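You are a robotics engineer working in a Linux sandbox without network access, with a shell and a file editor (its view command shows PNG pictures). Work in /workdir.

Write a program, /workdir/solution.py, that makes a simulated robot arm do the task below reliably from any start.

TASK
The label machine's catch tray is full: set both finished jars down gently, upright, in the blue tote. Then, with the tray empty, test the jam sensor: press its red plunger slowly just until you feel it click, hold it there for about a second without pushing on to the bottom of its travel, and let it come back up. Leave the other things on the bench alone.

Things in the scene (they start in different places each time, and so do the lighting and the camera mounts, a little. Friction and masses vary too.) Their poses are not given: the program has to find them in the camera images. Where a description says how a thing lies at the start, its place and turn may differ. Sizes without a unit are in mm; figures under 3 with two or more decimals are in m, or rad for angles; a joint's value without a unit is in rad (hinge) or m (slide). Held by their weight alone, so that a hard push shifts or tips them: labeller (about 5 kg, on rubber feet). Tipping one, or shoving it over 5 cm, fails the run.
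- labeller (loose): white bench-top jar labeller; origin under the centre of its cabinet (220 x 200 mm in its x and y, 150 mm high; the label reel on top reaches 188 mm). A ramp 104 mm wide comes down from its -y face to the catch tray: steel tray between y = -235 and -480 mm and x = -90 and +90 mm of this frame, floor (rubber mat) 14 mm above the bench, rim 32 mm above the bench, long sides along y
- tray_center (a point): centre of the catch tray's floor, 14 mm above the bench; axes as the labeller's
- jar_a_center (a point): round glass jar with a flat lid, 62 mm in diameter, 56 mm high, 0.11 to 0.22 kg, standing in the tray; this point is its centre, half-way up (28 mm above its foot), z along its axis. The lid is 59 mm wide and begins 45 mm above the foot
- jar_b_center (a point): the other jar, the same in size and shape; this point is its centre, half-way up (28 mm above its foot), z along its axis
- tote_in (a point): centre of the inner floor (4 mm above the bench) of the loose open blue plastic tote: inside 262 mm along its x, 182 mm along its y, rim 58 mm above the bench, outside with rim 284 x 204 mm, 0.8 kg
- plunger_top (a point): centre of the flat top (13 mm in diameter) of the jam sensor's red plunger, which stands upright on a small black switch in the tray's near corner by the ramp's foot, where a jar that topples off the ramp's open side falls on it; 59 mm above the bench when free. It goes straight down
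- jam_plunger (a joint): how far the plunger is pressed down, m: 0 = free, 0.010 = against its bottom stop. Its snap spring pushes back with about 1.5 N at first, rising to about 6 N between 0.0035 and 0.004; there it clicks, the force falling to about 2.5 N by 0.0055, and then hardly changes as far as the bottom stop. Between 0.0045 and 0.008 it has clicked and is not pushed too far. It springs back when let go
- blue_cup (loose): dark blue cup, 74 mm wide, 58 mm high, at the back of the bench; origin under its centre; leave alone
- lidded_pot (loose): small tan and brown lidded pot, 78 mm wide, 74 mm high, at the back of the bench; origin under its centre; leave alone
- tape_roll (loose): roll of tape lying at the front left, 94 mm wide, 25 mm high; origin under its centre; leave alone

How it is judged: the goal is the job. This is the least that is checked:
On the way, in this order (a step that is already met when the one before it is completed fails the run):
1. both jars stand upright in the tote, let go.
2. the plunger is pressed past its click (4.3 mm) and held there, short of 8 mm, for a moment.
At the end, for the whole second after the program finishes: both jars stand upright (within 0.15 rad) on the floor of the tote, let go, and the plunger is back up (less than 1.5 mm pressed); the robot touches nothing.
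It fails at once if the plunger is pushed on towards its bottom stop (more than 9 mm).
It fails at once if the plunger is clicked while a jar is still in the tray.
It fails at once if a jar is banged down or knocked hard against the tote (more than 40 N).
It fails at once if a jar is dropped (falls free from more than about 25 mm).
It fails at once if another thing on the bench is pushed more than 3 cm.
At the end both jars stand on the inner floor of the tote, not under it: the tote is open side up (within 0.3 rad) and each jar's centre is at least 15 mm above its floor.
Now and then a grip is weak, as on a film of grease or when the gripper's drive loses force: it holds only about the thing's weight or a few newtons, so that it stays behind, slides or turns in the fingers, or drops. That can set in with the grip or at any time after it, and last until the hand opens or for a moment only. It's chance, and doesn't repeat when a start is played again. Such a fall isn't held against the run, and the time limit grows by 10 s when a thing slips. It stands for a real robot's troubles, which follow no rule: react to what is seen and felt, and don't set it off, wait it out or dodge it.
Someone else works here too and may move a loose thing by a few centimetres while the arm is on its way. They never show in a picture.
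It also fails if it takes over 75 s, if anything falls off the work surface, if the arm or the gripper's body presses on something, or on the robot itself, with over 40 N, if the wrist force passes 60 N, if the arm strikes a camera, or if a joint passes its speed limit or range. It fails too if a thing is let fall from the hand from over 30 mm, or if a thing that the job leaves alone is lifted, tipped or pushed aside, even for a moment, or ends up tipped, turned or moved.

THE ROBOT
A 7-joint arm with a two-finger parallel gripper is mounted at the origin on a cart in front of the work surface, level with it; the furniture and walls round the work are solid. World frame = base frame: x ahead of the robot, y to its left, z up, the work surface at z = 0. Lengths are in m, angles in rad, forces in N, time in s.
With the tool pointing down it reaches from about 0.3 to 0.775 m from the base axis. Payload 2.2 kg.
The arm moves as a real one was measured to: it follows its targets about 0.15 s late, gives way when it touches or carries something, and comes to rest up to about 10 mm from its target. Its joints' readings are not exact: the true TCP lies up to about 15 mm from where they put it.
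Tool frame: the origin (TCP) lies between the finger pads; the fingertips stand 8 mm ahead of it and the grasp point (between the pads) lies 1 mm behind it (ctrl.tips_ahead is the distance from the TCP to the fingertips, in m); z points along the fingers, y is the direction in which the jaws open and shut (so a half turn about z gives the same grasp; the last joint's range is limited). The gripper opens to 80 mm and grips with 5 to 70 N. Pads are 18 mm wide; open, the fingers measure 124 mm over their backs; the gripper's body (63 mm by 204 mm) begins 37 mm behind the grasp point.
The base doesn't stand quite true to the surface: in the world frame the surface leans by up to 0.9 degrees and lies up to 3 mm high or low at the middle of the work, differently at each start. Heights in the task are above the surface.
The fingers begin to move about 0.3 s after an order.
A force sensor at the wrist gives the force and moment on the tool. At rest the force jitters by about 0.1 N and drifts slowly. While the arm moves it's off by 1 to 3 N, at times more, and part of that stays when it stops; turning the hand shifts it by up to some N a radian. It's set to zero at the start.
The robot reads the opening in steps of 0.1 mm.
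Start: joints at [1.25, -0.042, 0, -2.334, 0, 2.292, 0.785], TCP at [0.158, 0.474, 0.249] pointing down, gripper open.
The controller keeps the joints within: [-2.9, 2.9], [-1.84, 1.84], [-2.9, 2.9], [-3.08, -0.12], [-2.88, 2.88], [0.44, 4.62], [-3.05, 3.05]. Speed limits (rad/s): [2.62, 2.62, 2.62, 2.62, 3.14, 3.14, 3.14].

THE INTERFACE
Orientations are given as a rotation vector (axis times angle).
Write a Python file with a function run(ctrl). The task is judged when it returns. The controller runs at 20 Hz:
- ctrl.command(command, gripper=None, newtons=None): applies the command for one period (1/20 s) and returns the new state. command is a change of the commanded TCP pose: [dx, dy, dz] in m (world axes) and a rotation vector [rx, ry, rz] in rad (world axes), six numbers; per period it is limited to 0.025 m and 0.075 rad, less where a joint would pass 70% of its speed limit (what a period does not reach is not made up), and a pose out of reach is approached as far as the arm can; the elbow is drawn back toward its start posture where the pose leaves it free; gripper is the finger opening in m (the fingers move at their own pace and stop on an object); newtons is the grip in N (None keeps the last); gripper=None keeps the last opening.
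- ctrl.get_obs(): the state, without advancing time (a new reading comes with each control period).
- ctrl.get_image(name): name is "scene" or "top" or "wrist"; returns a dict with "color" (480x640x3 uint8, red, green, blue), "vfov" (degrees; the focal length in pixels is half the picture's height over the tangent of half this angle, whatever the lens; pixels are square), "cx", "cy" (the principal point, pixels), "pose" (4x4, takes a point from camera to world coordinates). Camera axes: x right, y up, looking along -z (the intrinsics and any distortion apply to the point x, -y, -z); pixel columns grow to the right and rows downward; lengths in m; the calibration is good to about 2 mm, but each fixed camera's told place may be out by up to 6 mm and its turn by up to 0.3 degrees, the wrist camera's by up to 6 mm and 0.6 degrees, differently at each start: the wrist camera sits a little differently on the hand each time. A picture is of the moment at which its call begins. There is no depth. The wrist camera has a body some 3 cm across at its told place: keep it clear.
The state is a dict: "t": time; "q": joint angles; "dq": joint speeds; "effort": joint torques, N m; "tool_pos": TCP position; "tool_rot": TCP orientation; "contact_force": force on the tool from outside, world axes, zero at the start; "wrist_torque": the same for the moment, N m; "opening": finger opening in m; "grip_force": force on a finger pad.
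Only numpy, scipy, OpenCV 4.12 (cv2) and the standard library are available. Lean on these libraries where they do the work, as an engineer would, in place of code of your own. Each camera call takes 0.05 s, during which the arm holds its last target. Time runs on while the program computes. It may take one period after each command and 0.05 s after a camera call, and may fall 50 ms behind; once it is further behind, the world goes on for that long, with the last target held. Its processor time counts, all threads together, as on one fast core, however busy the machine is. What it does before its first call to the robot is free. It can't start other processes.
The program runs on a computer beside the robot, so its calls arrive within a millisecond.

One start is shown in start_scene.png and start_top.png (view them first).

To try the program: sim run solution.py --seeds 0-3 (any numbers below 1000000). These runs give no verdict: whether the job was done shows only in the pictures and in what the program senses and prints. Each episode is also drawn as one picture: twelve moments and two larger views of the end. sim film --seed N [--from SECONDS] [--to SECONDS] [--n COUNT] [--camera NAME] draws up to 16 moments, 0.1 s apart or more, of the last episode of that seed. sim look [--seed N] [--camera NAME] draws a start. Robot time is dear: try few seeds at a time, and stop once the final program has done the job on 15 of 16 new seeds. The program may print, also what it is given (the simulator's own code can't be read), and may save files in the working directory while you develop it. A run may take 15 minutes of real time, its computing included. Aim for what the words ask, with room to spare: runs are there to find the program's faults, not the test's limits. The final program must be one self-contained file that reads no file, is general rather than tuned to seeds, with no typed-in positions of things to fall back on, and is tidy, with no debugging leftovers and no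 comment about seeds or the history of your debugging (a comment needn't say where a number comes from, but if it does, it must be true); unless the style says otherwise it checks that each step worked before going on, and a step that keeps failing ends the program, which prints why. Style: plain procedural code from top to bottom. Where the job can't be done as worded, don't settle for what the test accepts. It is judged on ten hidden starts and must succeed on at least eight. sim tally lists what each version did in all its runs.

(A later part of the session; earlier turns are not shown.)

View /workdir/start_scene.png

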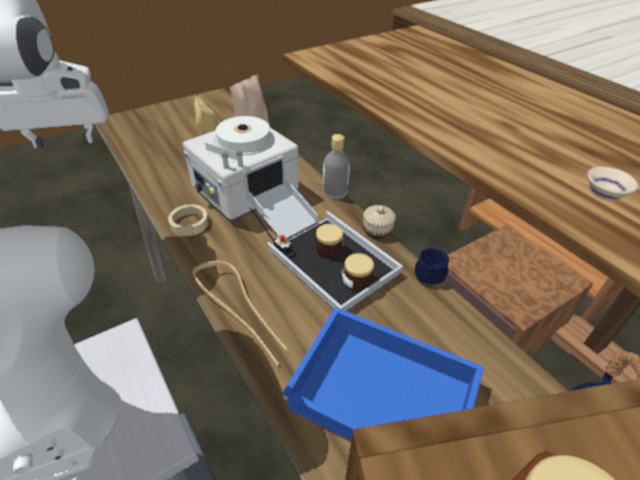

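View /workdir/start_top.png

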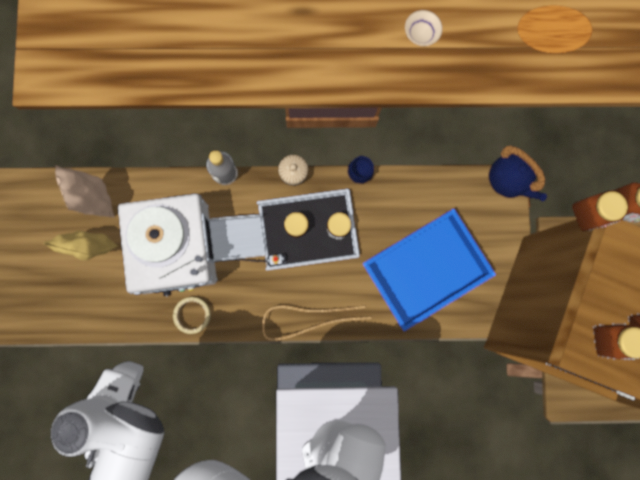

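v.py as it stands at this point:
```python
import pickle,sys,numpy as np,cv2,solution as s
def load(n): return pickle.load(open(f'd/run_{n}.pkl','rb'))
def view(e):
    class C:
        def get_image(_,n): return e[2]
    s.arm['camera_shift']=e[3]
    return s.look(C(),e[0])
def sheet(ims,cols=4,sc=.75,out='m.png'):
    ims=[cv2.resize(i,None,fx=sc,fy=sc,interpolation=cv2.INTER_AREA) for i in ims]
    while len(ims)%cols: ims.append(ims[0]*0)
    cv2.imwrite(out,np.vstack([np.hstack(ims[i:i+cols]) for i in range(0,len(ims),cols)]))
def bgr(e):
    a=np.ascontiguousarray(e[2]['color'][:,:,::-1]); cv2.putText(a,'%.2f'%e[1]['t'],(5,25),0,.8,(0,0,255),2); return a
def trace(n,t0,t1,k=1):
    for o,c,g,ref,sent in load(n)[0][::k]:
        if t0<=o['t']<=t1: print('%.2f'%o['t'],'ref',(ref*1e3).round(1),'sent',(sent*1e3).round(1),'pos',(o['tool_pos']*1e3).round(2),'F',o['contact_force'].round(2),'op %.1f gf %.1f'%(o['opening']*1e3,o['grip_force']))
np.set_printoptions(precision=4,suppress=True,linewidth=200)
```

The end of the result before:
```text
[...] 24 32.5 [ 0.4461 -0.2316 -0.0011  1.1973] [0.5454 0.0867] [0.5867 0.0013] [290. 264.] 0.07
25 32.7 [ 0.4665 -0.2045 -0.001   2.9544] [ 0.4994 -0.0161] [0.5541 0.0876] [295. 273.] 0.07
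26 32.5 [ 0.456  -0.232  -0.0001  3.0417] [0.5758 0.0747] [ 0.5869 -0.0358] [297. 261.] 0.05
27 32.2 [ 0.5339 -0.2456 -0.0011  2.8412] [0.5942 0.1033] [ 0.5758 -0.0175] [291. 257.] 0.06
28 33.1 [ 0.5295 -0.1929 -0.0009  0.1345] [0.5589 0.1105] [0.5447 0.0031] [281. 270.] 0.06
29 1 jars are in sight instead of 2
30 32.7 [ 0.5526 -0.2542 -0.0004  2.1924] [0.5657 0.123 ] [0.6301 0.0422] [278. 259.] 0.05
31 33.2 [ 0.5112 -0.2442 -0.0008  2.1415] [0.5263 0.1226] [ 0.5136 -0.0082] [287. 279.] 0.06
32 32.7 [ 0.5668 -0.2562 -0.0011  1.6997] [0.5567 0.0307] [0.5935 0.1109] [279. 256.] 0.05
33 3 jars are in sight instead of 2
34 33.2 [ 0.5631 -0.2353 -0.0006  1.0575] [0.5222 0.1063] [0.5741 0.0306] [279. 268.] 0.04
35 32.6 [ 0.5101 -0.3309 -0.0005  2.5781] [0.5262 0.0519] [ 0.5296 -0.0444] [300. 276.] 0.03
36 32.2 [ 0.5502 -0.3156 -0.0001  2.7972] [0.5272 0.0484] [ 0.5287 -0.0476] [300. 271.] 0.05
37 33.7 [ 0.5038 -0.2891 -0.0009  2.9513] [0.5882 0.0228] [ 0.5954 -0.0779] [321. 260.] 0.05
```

```bash
cd /workdir; cat > t4.py <<'E'
from v import *
e0=load(2240155)[1][0]
o=[]
for i in (4,29,8,12,22,33):
    im=dict(e0[2]); im['color']=cv2.imread(f'pics/look_{i}.png')[:,:,::-1].copy()
    v=view(('top',None,im,0)); s.learn_wood_hue(v)
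    ring=s.cylinder(.043,0)
    for l in s.find_lids(v,.07,.001): print(i,l,np.percentile(s.sample(v,v['hsv'],l+ring)[:,2],[25,40,60]),np.median(s.sample(v,v['hsv'],l+ring/3),axis=0), s.sample(v,s.wood_mask(v),l+ring).mean()/255)
    for a in (im['color'][:,:,::-1],cv2.cvtColor(s.lid_mask(v),8),cv2.cvtColor(s.lid_mask(v,9),8)): o.append(np.ascontiguousarray(a[140:290,260:420]))
sheet(o,6,2)
E
python3 t4.py
```

View /workdir/m.png

```text
4 [0.5852 0.0242 0.0701] [0.2118 0.2118 0.2157] [43.4862  0.4349  0.9784] 0.0
4 [ 0.6556 -0.7141  0.0702] [0.3186 0.3843 0.4745] [42.6923  0.4685  0.8706] 0.3611111111111111
29 [ 0.2914 -0.6971  0.0702] [0.3225 0.3529 0.3922] [44.0367  0.476   0.898 ] 0.5833333333333334
29 [ 0.6368 -0.6764  0.0702] [0.249  0.3333 0.3804] [44.1092  0.4741  0.9059] 0.3611111111111111
8 [0.559  0.1273 0.0702] [0.2588 0.2627 0.2667] [57.1284  0.338   0.8471] 0.0
8 [0.556  0.0143 0.0701] [0.2539 0.2588 0.2627] [57.4824  0.3395  0.8431] 0.05555555555555555
8 [ 0.2851 -0.7077  0.0701] [0.3725 0.3961 0.4627] [47.0766  0.4475  0.8549] 0.5555555555555555
12 [ 0.5152 -0.014   0.0701] [0.2353 0.2392 0.2471] [42.8571  0.4615  0.9353] 0.0
12 [0.5572 0.1061 0.0701] [0.251  0.251  0.2588] [42.6973  0.4638  0.9157] 0.0
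12 [ 0.318  -0.705   0.0701] [0.3549 0.3804 0.4863] [42.7402  0.4781  0.8941] 0.6388888888888888
12 [ 0.6627 -0.6701  0.0702] [0.2824 0.349  0.4196] [42.6168  0.4811  0.8804] 0.4166666666666667
22 [0.5317 0.0568 0.0702] [0.1373 0.1451 0.2118] [43.5849  0.4629  0.8902] 0.0
22 [ 0.5181 -0.0321  0.0701] [0.1647 0.2078 0.2196] [43.4286  0.4626  0.8863] 0.0
22 [ 0.6502 -0.6917  0.0702] [0.2961 0.3569 0.4745] [43.2692  0.4683  0.8647] 0.3888888888888889
22 [ 0.3018 -0.7211  0.0701] [0.3412 0.3843 0.5608] [43.5067  0.4592  0.9039] 0.5277777777777778
33 [0.5656 0.1103 0.0702] [0.1647 0.1725 0.1765] [60.      0.3784  0.8725] 0.0
33 [ 0.598  -0.0015  0.0701] [0.1676 0.1725 0.1882] [61.4458  0.3705  0.8784] 0.08333333333333333
33 [ 0.6486 -0.6931  0.0702] [0.2314 0.2784 0.3255] [48.0011  0.4584  0.8706] 0.3888888888888889
33 [ 0.3022 -0.7199  0.0701] [0.2853 0.302  0.4745] [44.4444  0.4842  0.8706] 0.3888888888888889
```

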